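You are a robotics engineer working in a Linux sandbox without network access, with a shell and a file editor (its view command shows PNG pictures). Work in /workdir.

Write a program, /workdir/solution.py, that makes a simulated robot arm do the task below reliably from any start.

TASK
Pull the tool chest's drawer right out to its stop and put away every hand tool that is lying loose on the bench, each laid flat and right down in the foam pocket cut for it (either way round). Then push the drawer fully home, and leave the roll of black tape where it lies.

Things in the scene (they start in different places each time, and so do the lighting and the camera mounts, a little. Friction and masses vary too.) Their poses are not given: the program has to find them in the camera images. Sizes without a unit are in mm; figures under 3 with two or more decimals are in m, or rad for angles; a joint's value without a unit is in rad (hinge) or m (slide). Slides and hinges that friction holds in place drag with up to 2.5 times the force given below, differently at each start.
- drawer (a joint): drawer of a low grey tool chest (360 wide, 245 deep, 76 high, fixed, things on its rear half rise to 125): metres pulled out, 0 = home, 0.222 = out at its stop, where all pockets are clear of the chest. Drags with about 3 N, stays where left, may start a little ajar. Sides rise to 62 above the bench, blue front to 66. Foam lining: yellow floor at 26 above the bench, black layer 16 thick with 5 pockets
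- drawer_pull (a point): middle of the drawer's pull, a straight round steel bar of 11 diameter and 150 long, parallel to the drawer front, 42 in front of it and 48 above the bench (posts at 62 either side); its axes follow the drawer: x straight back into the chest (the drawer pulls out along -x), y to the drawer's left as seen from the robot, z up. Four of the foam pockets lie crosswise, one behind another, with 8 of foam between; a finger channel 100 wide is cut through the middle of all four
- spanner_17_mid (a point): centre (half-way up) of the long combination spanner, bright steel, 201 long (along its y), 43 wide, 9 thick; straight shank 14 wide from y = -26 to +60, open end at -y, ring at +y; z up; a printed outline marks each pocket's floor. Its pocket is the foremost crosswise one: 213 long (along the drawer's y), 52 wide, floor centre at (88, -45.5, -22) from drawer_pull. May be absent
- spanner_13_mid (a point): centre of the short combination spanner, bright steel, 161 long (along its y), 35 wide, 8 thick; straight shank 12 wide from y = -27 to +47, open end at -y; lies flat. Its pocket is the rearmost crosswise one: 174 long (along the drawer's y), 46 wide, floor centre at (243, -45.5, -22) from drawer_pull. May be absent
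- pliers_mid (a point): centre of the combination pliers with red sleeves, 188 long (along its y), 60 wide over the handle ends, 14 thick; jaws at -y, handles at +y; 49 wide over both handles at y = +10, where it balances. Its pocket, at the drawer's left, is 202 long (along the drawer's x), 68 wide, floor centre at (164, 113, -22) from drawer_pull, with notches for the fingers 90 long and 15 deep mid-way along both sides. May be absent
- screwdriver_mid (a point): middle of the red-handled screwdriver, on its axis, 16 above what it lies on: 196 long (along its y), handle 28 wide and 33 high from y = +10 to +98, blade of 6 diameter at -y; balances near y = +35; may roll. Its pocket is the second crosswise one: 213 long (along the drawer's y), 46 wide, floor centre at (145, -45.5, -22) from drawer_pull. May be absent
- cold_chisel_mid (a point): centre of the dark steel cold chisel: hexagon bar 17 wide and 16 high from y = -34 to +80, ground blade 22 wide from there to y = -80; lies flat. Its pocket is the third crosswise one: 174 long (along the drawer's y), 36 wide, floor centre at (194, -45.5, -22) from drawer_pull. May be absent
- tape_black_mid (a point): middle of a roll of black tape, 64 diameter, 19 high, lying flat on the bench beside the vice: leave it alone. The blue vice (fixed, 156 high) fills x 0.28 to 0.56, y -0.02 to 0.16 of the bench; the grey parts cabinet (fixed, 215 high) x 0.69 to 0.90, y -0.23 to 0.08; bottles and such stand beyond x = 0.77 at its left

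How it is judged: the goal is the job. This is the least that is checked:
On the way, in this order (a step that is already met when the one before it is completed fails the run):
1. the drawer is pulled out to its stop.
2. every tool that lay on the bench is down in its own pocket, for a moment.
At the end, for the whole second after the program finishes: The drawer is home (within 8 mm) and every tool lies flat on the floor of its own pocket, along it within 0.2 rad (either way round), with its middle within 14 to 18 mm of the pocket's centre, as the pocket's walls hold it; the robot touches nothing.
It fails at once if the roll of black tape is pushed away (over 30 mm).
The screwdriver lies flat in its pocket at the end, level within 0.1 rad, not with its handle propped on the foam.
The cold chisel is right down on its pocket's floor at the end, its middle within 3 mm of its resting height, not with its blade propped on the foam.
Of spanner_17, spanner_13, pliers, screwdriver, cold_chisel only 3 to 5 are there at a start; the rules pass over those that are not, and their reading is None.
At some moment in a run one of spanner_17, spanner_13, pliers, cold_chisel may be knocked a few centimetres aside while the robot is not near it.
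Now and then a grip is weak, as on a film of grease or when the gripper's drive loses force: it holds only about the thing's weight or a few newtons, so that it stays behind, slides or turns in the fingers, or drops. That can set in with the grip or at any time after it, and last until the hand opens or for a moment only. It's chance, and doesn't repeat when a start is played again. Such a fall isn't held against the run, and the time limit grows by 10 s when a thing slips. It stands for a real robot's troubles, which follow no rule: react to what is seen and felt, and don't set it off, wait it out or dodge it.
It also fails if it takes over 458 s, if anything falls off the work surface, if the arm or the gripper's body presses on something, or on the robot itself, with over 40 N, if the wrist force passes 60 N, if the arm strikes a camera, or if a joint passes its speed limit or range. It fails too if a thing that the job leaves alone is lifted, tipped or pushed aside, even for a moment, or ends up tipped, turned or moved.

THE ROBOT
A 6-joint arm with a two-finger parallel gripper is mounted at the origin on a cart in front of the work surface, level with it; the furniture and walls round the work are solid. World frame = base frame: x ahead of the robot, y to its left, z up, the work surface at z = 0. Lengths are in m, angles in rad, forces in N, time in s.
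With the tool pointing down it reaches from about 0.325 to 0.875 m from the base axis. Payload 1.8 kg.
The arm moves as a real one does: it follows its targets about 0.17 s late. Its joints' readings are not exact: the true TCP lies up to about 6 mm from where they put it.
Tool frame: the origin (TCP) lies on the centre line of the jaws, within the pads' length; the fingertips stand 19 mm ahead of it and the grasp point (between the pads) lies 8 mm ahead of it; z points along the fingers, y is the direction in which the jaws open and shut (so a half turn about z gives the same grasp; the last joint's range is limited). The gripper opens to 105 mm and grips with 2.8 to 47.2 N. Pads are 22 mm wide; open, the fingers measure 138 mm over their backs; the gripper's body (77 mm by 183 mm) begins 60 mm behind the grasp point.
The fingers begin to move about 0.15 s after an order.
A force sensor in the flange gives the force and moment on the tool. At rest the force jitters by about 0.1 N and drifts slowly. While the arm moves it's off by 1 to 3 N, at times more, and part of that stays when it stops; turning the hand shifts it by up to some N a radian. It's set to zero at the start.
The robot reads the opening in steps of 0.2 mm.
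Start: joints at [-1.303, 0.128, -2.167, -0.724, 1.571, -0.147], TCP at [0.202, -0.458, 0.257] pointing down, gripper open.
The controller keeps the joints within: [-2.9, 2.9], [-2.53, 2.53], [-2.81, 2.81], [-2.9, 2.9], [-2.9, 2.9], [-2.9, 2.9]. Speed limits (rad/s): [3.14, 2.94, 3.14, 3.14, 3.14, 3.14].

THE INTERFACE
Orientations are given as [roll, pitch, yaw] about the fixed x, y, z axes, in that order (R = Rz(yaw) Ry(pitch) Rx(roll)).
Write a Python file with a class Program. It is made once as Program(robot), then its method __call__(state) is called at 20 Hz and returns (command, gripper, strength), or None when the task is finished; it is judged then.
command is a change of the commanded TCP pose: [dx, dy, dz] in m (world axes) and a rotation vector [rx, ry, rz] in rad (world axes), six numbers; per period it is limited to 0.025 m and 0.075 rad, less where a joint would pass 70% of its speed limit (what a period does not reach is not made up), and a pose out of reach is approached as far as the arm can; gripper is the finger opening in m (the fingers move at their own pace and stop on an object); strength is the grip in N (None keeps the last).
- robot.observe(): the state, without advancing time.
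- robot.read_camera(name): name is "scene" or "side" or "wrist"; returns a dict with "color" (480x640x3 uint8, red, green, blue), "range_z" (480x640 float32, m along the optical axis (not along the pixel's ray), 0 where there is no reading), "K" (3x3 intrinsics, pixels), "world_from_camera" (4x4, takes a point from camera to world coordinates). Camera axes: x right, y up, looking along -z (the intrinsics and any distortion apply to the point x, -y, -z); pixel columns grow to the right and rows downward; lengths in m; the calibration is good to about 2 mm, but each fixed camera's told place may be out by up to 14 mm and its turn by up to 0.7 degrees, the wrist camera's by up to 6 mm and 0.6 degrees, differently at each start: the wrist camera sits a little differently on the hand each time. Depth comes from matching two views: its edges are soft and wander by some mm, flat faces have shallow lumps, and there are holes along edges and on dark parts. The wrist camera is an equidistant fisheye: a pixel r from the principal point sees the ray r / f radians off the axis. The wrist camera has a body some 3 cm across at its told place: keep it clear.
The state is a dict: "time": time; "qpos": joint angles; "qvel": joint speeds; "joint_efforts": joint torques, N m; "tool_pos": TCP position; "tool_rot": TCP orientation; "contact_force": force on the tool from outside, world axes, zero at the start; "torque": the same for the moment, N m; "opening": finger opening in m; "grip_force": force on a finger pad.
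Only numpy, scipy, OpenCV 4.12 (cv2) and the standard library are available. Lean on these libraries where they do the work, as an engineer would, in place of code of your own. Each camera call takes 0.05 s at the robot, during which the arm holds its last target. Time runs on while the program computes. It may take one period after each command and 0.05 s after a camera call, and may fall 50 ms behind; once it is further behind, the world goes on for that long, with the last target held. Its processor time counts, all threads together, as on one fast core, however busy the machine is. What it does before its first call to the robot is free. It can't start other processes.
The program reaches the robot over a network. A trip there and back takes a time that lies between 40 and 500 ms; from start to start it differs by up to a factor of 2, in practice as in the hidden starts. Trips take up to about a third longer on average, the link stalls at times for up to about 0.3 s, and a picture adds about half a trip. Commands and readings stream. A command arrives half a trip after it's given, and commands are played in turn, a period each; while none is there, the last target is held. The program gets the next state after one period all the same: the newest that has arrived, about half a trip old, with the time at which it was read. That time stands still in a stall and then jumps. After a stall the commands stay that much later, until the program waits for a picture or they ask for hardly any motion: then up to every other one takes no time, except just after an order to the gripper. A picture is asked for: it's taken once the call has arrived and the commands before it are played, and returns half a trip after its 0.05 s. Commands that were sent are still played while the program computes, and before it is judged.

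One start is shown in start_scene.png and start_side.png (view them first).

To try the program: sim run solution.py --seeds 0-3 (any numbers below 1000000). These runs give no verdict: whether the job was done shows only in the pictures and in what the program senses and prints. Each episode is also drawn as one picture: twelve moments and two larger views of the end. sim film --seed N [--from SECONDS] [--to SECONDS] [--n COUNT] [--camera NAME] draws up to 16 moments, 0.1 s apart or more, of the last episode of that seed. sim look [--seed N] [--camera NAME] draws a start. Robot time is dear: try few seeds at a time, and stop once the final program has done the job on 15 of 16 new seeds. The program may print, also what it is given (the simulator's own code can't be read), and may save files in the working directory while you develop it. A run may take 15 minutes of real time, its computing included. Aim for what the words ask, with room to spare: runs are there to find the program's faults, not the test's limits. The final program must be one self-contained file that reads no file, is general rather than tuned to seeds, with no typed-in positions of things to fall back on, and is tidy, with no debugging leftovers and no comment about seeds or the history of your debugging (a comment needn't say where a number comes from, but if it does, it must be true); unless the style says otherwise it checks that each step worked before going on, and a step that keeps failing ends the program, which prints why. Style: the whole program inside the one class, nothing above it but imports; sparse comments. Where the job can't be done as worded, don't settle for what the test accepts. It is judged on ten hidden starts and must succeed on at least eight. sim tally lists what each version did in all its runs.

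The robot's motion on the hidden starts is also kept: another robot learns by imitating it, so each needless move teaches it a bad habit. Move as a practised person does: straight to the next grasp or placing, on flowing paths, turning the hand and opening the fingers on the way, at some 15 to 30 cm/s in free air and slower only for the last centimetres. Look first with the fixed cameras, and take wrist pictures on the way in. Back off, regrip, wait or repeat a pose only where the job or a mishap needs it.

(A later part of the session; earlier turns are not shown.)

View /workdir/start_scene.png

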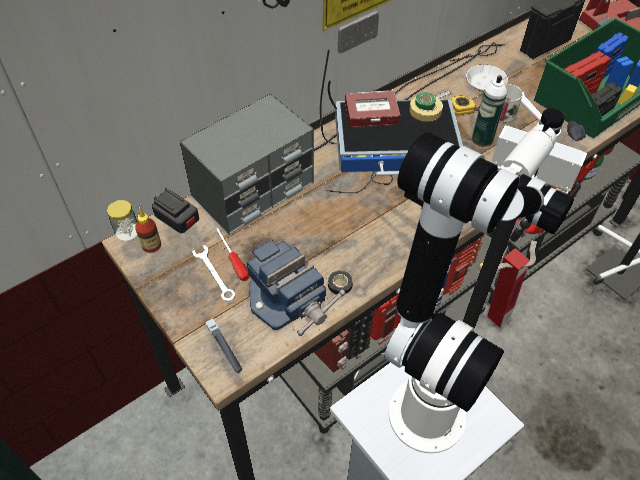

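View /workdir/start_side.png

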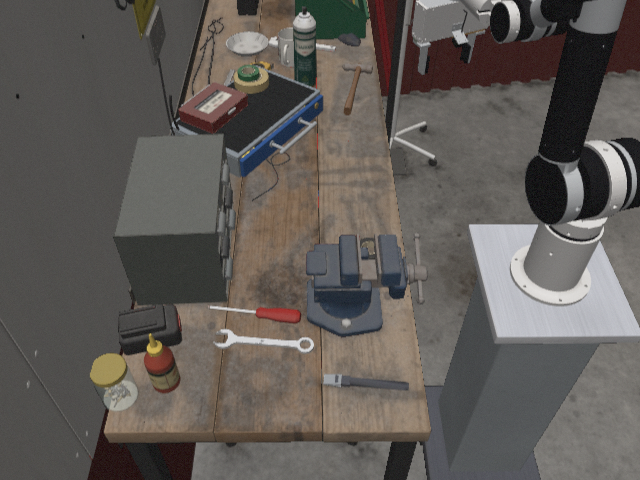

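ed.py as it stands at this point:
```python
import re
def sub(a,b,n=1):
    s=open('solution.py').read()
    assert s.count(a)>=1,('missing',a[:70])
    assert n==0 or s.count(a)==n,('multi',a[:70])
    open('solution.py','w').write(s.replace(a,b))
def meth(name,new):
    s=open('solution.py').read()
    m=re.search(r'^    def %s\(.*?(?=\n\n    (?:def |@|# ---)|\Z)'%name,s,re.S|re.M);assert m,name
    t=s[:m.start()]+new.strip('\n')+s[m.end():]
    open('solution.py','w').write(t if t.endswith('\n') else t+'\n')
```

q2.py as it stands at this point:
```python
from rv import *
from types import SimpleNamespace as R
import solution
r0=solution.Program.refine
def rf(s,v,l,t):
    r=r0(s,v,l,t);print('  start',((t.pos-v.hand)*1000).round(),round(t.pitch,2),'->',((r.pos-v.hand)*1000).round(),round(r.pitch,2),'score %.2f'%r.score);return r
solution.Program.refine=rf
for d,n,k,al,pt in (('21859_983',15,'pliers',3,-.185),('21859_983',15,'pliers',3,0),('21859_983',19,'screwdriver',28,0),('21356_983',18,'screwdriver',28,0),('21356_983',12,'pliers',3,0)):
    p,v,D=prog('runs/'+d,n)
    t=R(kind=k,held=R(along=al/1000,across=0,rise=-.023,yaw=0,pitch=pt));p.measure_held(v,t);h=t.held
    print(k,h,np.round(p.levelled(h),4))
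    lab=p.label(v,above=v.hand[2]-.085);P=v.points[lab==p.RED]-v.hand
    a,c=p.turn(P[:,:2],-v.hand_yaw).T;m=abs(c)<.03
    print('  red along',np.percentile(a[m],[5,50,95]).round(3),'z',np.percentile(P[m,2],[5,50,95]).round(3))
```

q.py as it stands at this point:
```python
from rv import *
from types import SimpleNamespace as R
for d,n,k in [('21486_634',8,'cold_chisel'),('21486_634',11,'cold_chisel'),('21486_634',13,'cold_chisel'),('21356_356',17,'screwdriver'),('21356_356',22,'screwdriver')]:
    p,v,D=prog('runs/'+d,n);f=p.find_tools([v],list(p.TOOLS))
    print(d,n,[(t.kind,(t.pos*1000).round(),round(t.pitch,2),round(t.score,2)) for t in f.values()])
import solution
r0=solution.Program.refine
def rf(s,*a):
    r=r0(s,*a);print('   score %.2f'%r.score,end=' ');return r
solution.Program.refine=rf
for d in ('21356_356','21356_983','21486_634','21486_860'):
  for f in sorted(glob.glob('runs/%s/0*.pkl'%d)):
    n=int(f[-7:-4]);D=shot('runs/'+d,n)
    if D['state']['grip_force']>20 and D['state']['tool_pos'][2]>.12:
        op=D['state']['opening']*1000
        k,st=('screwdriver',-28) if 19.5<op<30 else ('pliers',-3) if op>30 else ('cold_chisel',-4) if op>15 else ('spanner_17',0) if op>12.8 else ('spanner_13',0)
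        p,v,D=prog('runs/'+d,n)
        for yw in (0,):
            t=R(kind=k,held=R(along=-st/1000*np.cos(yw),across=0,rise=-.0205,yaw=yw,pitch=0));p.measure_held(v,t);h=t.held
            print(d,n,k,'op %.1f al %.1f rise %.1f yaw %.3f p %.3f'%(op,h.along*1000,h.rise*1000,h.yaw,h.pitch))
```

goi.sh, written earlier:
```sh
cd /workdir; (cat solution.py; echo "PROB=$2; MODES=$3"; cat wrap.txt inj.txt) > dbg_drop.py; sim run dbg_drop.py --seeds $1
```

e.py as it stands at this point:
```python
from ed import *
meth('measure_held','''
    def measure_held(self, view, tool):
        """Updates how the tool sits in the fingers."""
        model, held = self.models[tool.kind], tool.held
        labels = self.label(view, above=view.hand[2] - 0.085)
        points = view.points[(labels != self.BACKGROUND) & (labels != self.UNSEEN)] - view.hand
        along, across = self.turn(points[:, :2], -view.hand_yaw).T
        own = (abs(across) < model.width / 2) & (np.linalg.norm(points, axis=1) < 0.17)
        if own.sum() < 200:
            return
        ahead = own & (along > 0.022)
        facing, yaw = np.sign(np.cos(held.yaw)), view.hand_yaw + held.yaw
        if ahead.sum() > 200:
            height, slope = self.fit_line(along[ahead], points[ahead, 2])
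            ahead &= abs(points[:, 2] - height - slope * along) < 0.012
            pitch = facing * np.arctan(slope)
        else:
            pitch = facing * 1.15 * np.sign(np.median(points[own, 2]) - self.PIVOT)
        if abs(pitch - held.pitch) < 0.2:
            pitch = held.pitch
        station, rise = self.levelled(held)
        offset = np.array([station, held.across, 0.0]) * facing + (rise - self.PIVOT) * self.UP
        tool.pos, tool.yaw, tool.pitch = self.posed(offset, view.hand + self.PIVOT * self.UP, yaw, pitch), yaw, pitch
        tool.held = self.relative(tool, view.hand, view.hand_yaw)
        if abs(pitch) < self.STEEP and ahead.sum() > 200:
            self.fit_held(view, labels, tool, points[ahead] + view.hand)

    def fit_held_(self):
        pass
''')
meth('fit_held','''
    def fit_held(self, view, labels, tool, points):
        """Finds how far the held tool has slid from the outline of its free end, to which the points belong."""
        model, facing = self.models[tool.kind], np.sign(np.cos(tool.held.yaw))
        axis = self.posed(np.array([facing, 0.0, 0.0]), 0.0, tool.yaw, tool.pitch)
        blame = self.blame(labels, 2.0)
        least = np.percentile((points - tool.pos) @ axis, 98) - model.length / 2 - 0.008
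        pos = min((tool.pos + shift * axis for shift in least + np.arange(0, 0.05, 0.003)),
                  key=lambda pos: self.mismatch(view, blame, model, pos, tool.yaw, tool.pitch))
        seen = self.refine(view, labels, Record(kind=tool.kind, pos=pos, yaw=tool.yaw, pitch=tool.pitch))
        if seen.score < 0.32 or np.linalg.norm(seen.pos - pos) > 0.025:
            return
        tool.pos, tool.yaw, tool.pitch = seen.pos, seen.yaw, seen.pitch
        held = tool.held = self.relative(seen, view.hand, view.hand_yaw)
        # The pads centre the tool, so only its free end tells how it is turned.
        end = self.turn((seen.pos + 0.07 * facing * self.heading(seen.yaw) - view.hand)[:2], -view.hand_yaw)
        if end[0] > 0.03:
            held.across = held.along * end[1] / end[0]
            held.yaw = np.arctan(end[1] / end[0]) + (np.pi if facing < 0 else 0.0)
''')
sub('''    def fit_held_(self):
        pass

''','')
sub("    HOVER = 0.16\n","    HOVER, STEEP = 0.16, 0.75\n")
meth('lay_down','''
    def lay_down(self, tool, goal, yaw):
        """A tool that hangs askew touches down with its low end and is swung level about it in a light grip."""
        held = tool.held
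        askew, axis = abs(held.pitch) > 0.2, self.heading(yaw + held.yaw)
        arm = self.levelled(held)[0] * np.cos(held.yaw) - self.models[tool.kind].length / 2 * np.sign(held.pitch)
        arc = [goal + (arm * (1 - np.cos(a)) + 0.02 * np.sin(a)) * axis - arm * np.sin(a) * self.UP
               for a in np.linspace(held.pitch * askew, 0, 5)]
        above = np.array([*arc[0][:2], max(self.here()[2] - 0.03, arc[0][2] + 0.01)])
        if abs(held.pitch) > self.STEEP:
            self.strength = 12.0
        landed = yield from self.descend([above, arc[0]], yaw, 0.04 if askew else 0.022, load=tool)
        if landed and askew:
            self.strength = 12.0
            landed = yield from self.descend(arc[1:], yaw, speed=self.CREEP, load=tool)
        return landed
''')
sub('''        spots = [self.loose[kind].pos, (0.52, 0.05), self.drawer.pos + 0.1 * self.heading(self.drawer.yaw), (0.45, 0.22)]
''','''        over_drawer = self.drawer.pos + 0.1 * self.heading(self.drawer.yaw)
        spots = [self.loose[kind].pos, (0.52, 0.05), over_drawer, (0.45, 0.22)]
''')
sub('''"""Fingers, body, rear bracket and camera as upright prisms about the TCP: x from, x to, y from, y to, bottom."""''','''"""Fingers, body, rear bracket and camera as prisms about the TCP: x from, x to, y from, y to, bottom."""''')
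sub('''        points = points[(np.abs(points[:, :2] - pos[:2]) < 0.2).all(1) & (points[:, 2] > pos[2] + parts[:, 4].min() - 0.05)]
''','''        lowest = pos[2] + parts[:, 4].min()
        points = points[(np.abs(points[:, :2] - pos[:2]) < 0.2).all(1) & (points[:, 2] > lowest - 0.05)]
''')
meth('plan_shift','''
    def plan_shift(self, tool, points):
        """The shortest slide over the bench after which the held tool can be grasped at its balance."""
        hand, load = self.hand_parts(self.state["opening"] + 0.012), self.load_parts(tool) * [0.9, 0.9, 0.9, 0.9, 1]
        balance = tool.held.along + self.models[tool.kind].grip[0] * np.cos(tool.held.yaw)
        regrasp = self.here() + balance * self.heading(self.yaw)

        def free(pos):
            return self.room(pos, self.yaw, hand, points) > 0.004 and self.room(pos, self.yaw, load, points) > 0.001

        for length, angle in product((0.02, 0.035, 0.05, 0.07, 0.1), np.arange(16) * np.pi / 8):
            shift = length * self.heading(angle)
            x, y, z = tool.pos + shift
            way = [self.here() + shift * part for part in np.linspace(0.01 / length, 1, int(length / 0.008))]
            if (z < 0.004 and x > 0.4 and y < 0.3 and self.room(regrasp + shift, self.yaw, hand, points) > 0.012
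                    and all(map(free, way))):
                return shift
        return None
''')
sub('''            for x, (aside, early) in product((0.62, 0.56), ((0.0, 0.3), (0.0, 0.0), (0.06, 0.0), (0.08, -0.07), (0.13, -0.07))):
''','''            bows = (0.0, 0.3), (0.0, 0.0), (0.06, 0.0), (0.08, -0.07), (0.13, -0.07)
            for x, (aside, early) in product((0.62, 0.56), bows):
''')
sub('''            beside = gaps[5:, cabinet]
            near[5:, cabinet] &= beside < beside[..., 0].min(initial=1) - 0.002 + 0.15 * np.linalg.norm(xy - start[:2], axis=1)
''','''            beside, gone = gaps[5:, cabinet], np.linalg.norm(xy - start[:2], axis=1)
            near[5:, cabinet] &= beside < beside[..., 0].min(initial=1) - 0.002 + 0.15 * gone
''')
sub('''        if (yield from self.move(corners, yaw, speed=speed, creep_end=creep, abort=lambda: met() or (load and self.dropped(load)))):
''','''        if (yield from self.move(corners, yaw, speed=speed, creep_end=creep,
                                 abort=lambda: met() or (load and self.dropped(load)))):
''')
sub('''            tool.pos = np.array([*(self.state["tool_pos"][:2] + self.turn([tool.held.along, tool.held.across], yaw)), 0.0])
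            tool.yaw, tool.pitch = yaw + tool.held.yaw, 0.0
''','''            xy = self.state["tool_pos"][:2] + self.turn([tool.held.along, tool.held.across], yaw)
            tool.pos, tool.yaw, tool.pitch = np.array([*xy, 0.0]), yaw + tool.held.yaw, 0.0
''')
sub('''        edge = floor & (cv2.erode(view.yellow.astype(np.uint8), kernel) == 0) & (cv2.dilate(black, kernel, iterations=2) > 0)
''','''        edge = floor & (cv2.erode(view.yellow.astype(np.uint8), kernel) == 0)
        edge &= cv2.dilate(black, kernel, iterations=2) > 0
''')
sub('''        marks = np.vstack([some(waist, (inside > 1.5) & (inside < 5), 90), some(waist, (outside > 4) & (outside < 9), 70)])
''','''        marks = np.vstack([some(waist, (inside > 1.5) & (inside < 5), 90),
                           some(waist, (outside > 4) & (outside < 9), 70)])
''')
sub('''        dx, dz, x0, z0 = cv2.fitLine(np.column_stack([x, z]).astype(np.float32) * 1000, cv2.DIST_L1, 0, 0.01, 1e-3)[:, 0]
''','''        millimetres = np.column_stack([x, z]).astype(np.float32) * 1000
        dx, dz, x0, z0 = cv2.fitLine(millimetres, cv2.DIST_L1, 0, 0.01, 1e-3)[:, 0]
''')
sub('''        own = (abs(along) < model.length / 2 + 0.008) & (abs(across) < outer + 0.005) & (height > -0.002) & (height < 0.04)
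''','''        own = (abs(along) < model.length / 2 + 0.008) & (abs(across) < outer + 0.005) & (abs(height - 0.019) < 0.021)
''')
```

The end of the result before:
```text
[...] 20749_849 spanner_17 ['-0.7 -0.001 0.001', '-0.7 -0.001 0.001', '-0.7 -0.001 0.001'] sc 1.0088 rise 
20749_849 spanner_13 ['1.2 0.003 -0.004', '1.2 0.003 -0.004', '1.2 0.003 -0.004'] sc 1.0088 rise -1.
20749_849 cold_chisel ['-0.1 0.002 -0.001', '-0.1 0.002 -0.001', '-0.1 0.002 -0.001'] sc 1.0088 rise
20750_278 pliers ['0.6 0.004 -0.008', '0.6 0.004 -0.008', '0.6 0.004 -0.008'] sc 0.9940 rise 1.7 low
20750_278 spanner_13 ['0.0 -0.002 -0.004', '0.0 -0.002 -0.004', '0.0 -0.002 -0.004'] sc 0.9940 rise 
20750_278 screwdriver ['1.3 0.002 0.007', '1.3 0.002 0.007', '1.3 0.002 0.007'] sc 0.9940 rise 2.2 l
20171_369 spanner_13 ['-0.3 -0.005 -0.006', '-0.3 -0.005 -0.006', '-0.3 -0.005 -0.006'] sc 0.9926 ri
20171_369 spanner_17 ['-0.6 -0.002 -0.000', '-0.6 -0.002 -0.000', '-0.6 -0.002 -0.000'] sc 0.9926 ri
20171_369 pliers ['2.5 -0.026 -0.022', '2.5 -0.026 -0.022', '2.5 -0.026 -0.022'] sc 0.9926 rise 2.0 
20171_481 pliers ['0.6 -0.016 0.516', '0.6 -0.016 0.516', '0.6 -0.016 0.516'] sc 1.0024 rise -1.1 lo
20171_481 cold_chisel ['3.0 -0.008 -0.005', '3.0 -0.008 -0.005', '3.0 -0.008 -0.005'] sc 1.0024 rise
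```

```bash
cd /workdir && cat > e.py <<'E'
from ed import *
sub('''        if ahead.sum() > 200:
            height, slope = self.fit_line(along[ahead], points[ahead, 2])
            ahead &= abs(points[:, 2] - height - slope * along) < 0.012
            pitch = facing * np.arctan(slope)
        else:
''','''        height, slope = self.fit_line(along[ahead], points[ahead, 2]) if ahead.sum() > 200 else (np.inf, 0.0)
        ahead &= abs(points[:, 2] - height - slope * along) < 0.012
        pitch = facing * np.arctan(slope)
        if abs(height) > 0.045:
            # No line runs out from the pads: the tool hangs almost upright.
''')
E
python3 e.py; python3 q2.py | grep name | cut -c1-220; python3 q.py | tail -15; sh goi.sh 12-13 0.9 "['weak']"
```

```text
pliers namespace(along=np.float64(0.0024018836458544208), across=np.float64(8.683574813169591e-06), rise=np.float64(-0.023836181578711618), yaw=np.float64(0.0036153029292160777), pitch=np.float32(-0.24440335), sag=0.0) [
pliers namespace(along=np.float64(0.002400366929195581), across=np.float64(6.6778703829780575e-06), rise=np.float64(-0.02387233095381308), yaw=np.float64(0.002782013480411548), pitch=np.float64(-0.24329158896580338), sag
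screwdriver namespace(along=np.float64(0.026657001507783926), across=np.float64(-2.1939322581848606e-17), rise=np.float64(0.0019428931938104133), yaw=np.float64(0.0), pitch=np.float64(0.856249213218689), sag=0.0) [ 0.028
screwdriver namespace(along=np.float64(0.02633518098063455), across=np.float64(6.5999206749011106e-18), rise=np.float64(0.002541603856425989), yaw=np.float64(0.0), pitch=np.float64(0.8788444399833679), sag=0.0) [ 0.028 -
pliers namespace(along=np.float64(-0.009150294259760664), across=np.float64(2.0005636878741395e-18), rise=np.float64(-0.018802360984231242), yaw=np.float64(0.0), pitch=np.float64(-1.1977823972702026), sag=0.0) [ 0.003 -0
   score 0.61 21356_356 6 cold_chisel op 16.7 al 3.6 rise -20.4 yaw -0.004 p -0.002
   score 0.55 21356_356 9 spanner_13 op 10.5 al 0.1 rise -20.6 yaw -0.002 p 0.000
   score 0.60 21356_356 12 spanner_17 op 13.7 al 1.2 rise -20.5 yaw -0.002 p -0.001
21356_356 15 screwdriver op 25.1 al 19.2 rise 10.1 yaw 0.000 p 1.150
   score 0.63 21356_983 6 cold_chisel op 16.7 al 2.4 rise -21.1 yaw -0.008 p -0.002
   score 0.55 21356_983 9 spanner_13 op 10.5 al -0.3 rise -20.7 yaw -0.010 p -0.003
21356_983 12 pliers op 44.8 al -6.8 rise -17.9 yaw 0.000 p -1.198
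   score 0.30 21356_983 15 screwdriver op 24.7 al 28.0 rise -20.5 yaw 0.000 p 0.000
21356_983 18 screwdriver op 25.1 al 24.4 rise 4.1 yaw 0.000 p 0.879
   score 0.74 21356_983 21 screwdriver op 25.3 al 26.6 rise -28.7 yaw -0.013 p -0.211
   score 0.75 21486_634 6 cold_chisel op 16.7 al 48.8 rise -21.5 yaw -0.005 p -0.009
   score 0.80 21486_860 6 cold_chisel op 16.7 al 48.0 rise -20.8 yaw -0.010 p -0.005
   score 0.30 21486_860 10 screwdriver op 28.3 al 28.0 rise -20.5 yaw 0.000 p 0.000
   score 0.54 21486_860 13 spanner_17 op 13.5 al -24.9 rise -20.6 yaw -0.000 p 0.005
   score 0.30 21486_860 16 spanner_13 op 4.8 al 0.0 rise -20.5 yaw 0.000 p 0.000
seed 12: ran (73.55 s, 2.19 s of it while the program computed)
  peaks (forces smoothed over 0.04 s; joint_speed as a share of its limit): {'wrist_N': 21.34, 'joint_speed': 0.39}
  printed:
    /workdir/runs/22102_356
    1.5 #3 found spanner_17(634 259 0.0 y0.084 p0.000 s0.90) cold_chisel(642 100 0.0 y0.098 p0.000 s0.89) screwdriver(620 192 0.0 y0.054 p0.000 s0.89) spanner_13(574 -84 0.0 y-0.054 p0.000 s0.89)
    5.1 #4 pull [ 543.3 -397.2] d [ -6.5 -11.6] -0.679 ajar 10.6
    9.2 #4 slide -211.4 moved 212.8 open 10.9 True
    12.3 #5 found cold_chisel(639 93 0.4 y0.108 p0.006 s0.99)
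    14.4 #5 pick True st -4 room 10 w 17.4 op 16.7 tip 1.9 bz -3.3
    14.6 #5 WEAK 24.5
    16.6 #5 INJECT weak [ 0.566 -0.191  0.175]
    18.3 #6 held d along -0.5 across -0.0 rise -2.2 yaw -0.005 pitch -0.002 op 16.7 drawer 1.3 -0.8 -0.007
    20.4 #7 check cold_chisel ok al -0.7 ac 0.1 z 0.3 yaw -0.001 p 0.007 s 0.82
    23.4 #8 found spanner_13(594 -89 -0.1 y-0.055 p0.007 s0.93)
    25.5 #8 pick True st 0 room 19 w 11.5 op 10.5 tip 1.5 bz -2.8
    28.4 #9 held d along -0.5 across 0.0 rise -0.1 yaw -0.004 pitch 0.003 op 10.5 drawer 0.4 1.2 -0.001
    30.5 #10 check spanner_13 ok al -1.0 ac 0.6 z -0.1 yaw -0.000 p 0.006 s 0.72
    34.7 #11 found spanner_17(663 261 -0.1 y0.052 p0.009 s0.88)
    36.9 #11 pick True st 0 room 18 w 13.8 op 13.7 tip 1.5 bz -3.5
    39.7 #11 INJECT weak [ 0.539 -0.146  0.185]
    40.1 #11 WEAK 2.8
    41.3 #12 held d along 1.3 across -0.0 rise 0.1 yaw -0.002 pitch -0.002 op 13.7 drawer 0.3 -0.4 0.001
    43.4 #13 check spanner_17 ok al 0.7 ac 2.1 z -0.1 yaw 0.008 p 0.009 s 0.70
    47.0 #14 found screwdriver(617 186 0.7 y0.054 p0.010 s0.97)
    49.0 #14 pick True st -28 room 30 w 23.1 op 24.9 tip 2.0 bz -3.1
    50.0 #14 INJECT weak [0.601 0.151 0.178]
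    50.4 #14 WEAK 2.8
    53.1 #15 held d along -3.3 across -0.0 rise 24.0 yaw 0.000 pitch 0.866 op 25.1 drawer -0.3 0.4 -0.002
    53.1 #15 landing raised 90.0
    55.9 #16 check screwdriver BAD al 0.0 ac 0.0 z 0.0 yaw 0.000 p 0.000 s 0.97
    56.8 #17 check screwdriver BAD al 0.0 ac 0.0 z 0.0 yaw 0.000 p 0.000 s 0.97
    58.0 #18 found screwdriver(475 -353 32.4 y0.975 p0.077 s0.92)
    60.5 #18 pick True st -28 room 5 w 23.1 op 24.1 tip 32.6 bz -3.0
    62.0 #19 held d along 0.4 across 0.2 rise 1.7 yaw 0.006 pitch 0.081 op 24.1 drawer 0.1 0.7 -0.002
    64.2 #20 check screwdriver ok al -0.1 ac -1.5 z 1.6 yaw 0.005 p 0.010 s 0.81
    66.0 #21 check cold_chisel ok al -1.4 ac -0.7 z 0.2 yaw -0.025 p 0.009 s 0.81
    66.0 #21 check spanner_13 ok al -1.6 ac -0.9 z -0.5 yaw 0.004 p 0.013 s 0.82
    66.0 #21 check spanner_17 ok al 0.1 ac 1.8 z -0.1 yaw -0.003 p 0.009 s 0.71
    66.0 #21 check screwdriver ok al -0.7 ac 4.7 z 0.4 yaw 0.151 p -0.007 s 0.78
    70.6 #21 slide 222.0 moved 222.3 open 15.1 True
    72.1 #22 pull [ 551.  -404.1] d [-0.2  1.2] -0.684 ajar -0.5
    Put away: cold_chisel, spanner_13, spanner_17, screwdriver.
seed 13: ran (69.08 s, 2.57 s of it while the program computed)
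  peaks (forces smoothed over 0.04 s; joint_speed as a share of its limit): {'wrist_N': 22.74, 'joint_speed': 0.39}
  printed:
    /workdir/runs/22102_983
    1.0 #3 found screwdriver(425 283 0.0 y-0.000 p0.000 s0.95) spanner_13(627 171 0.0 y-0.012 p0.000 s0.94) pliers(646 254 0.0 y-0.105 p0.000 s0.91) cold_chisel(639 87 0.0 y0.108 p0.000 s0.86)
    4.5 #4 pull [ 562.6 -406.1] d [5.7 9.9] -0.677 ajar 1.8
    9.3 #4 slide -220.2 moved 221.3 open 15.7 True
    12.1 #5 found cold_chisel(638 92 0.3 y0.122 p0.005 s1.00)
    14.2 #5 pick True st -4 room 10 w 17.4 op 16.7 tip 1.8 bz -2.5
    15.6 #5 INJECT weak [0.588 0.035 0.179]
    15.8 #5 WEAK 2.8
    17.9 #6 held d along -1.3 across -0.0 rise -0.6 yaw -0.003 pitch -0.002 op 16.7 drawer 0.8 -2.3 0.004
    19.8 #7 check cold_chisel ok al -1.3 ac 0.1 z 0.3 yaw -0.005 p 0.008 s 0.83
    23.7 #8 found spanner_13(626 176 -0.0 y-0.007 p0.007 s0.90)
    25.8 #8 pick True st 0 room 23 w 11.5 op 10.5 tip 1.5 bz -2.7
    29.6 #9 held d along -0.1 across 0.0 rise -0.2 yaw -0.009 pitch -0.004 op 10.5 drawer -0.1 0.0 -0.001
    31.4 #10 check spanner_13 ok al -0.1 ac 0.5 z -0.1 yaw 0.002 p 0.007 s 0.74
    35.4 #11 found pliers(661 254 0.5 y-0.100 p0.001 s0.83)
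    37.4 #11 pick True st -3 room 23 w 50.0 op 47.0 tip 2.0 bz -3.0
    39.0 #11 INJECT weak [0.583 0.124 0.207]
    39.2 #11 WEAK 2.7
    41.3 #12 held d along -9.5 across -0.0 rise 2.3 yaw 0.000 pitch -1.150 op 43.4 drawer 0.2 -0.5 -0.001
    41.3 #12 landing raised 84.0
    41.7 #12 DROPPED pliers [ 0.582 -0.278  0.   ]
    41.8 #12 DESCENT ABORTED
    41.8 #12 DROPPED pliers [ 0.582 -0.278  0.   ]
    42.8 #13 found pliers(547 -269 48.2 y-0.804 p-0.254 s0.83)
    44.5 #13 pick True st -3 room 11 w 50.0 op 47.2 tip 53.5 bz -2.8
    45.8 #14 held d along -3.4 across -0.0 rise -0.3 yaw 0.000 pitch -0.525 op 47.2 drawer -0.2 -0.0 0.000
    47.4 #14 WEAK 11.6
    48.8 #15 check pliers ok al -6.6 ac -0.8 z 0.6 yaw 0.017 p -0.001 s 0.73
    52.4 #16 found screwdriver(424 287 0.7 y0.007 p0.010 s0.88)
    54.2 #16 pick True st -28 room 50 w 23.1 op 25.1 tip 2.0 bz -1.7
    58.5 #17 held d along 4.0 across 0.1 rise -0.3 yaw 0.003 pitch 0.010 op 25.1 drawer -0.0 0.7 -0.001
    58.6 #17 INJECT weak [ 0.458 -0.419  0.162]
    58.9 #17 WEAK 2.8
    60.3 #18 check screwdriver ok al -2.7 ac 0.4 z 1.2 yaw 0.025 p 0.017 s 0.81
    62.0 #19 check cold_chisel ok al -1.8 ac 0.2 z -0.0 yaw 0.016 p 0.011 s 0.80
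    62.0 #19 check spanner_13 ok al 4.9 ac 4.5 z -1.0 yaw -0.022 p 0.017 s 0.76
    62.0 #19 check pliers ok al -4.9 ac -0.5 z 0.3 yaw 0.005 p 0.001 s 0.89
    62.0 #19 check screwdriver ok al -2.2 ac -0.2 z 0.2 yaw 0.032 p 0.007 s 0.75
    66.6 #19 slide 222.0 moved 222.4 open 13.5 True
    67.7 #20 pull [ 564.3 -407.2] d [-0.4  0.7] -0.676 ajar -0.6
    Put away: cold_chisel, spanner_13, pliers, screwdriver.
seed 12 drawn, picture: /workdir/pics/film_36_12.png
seed 13 drawn, picture: /workdir/pics/film_36_13.png
2 run
```

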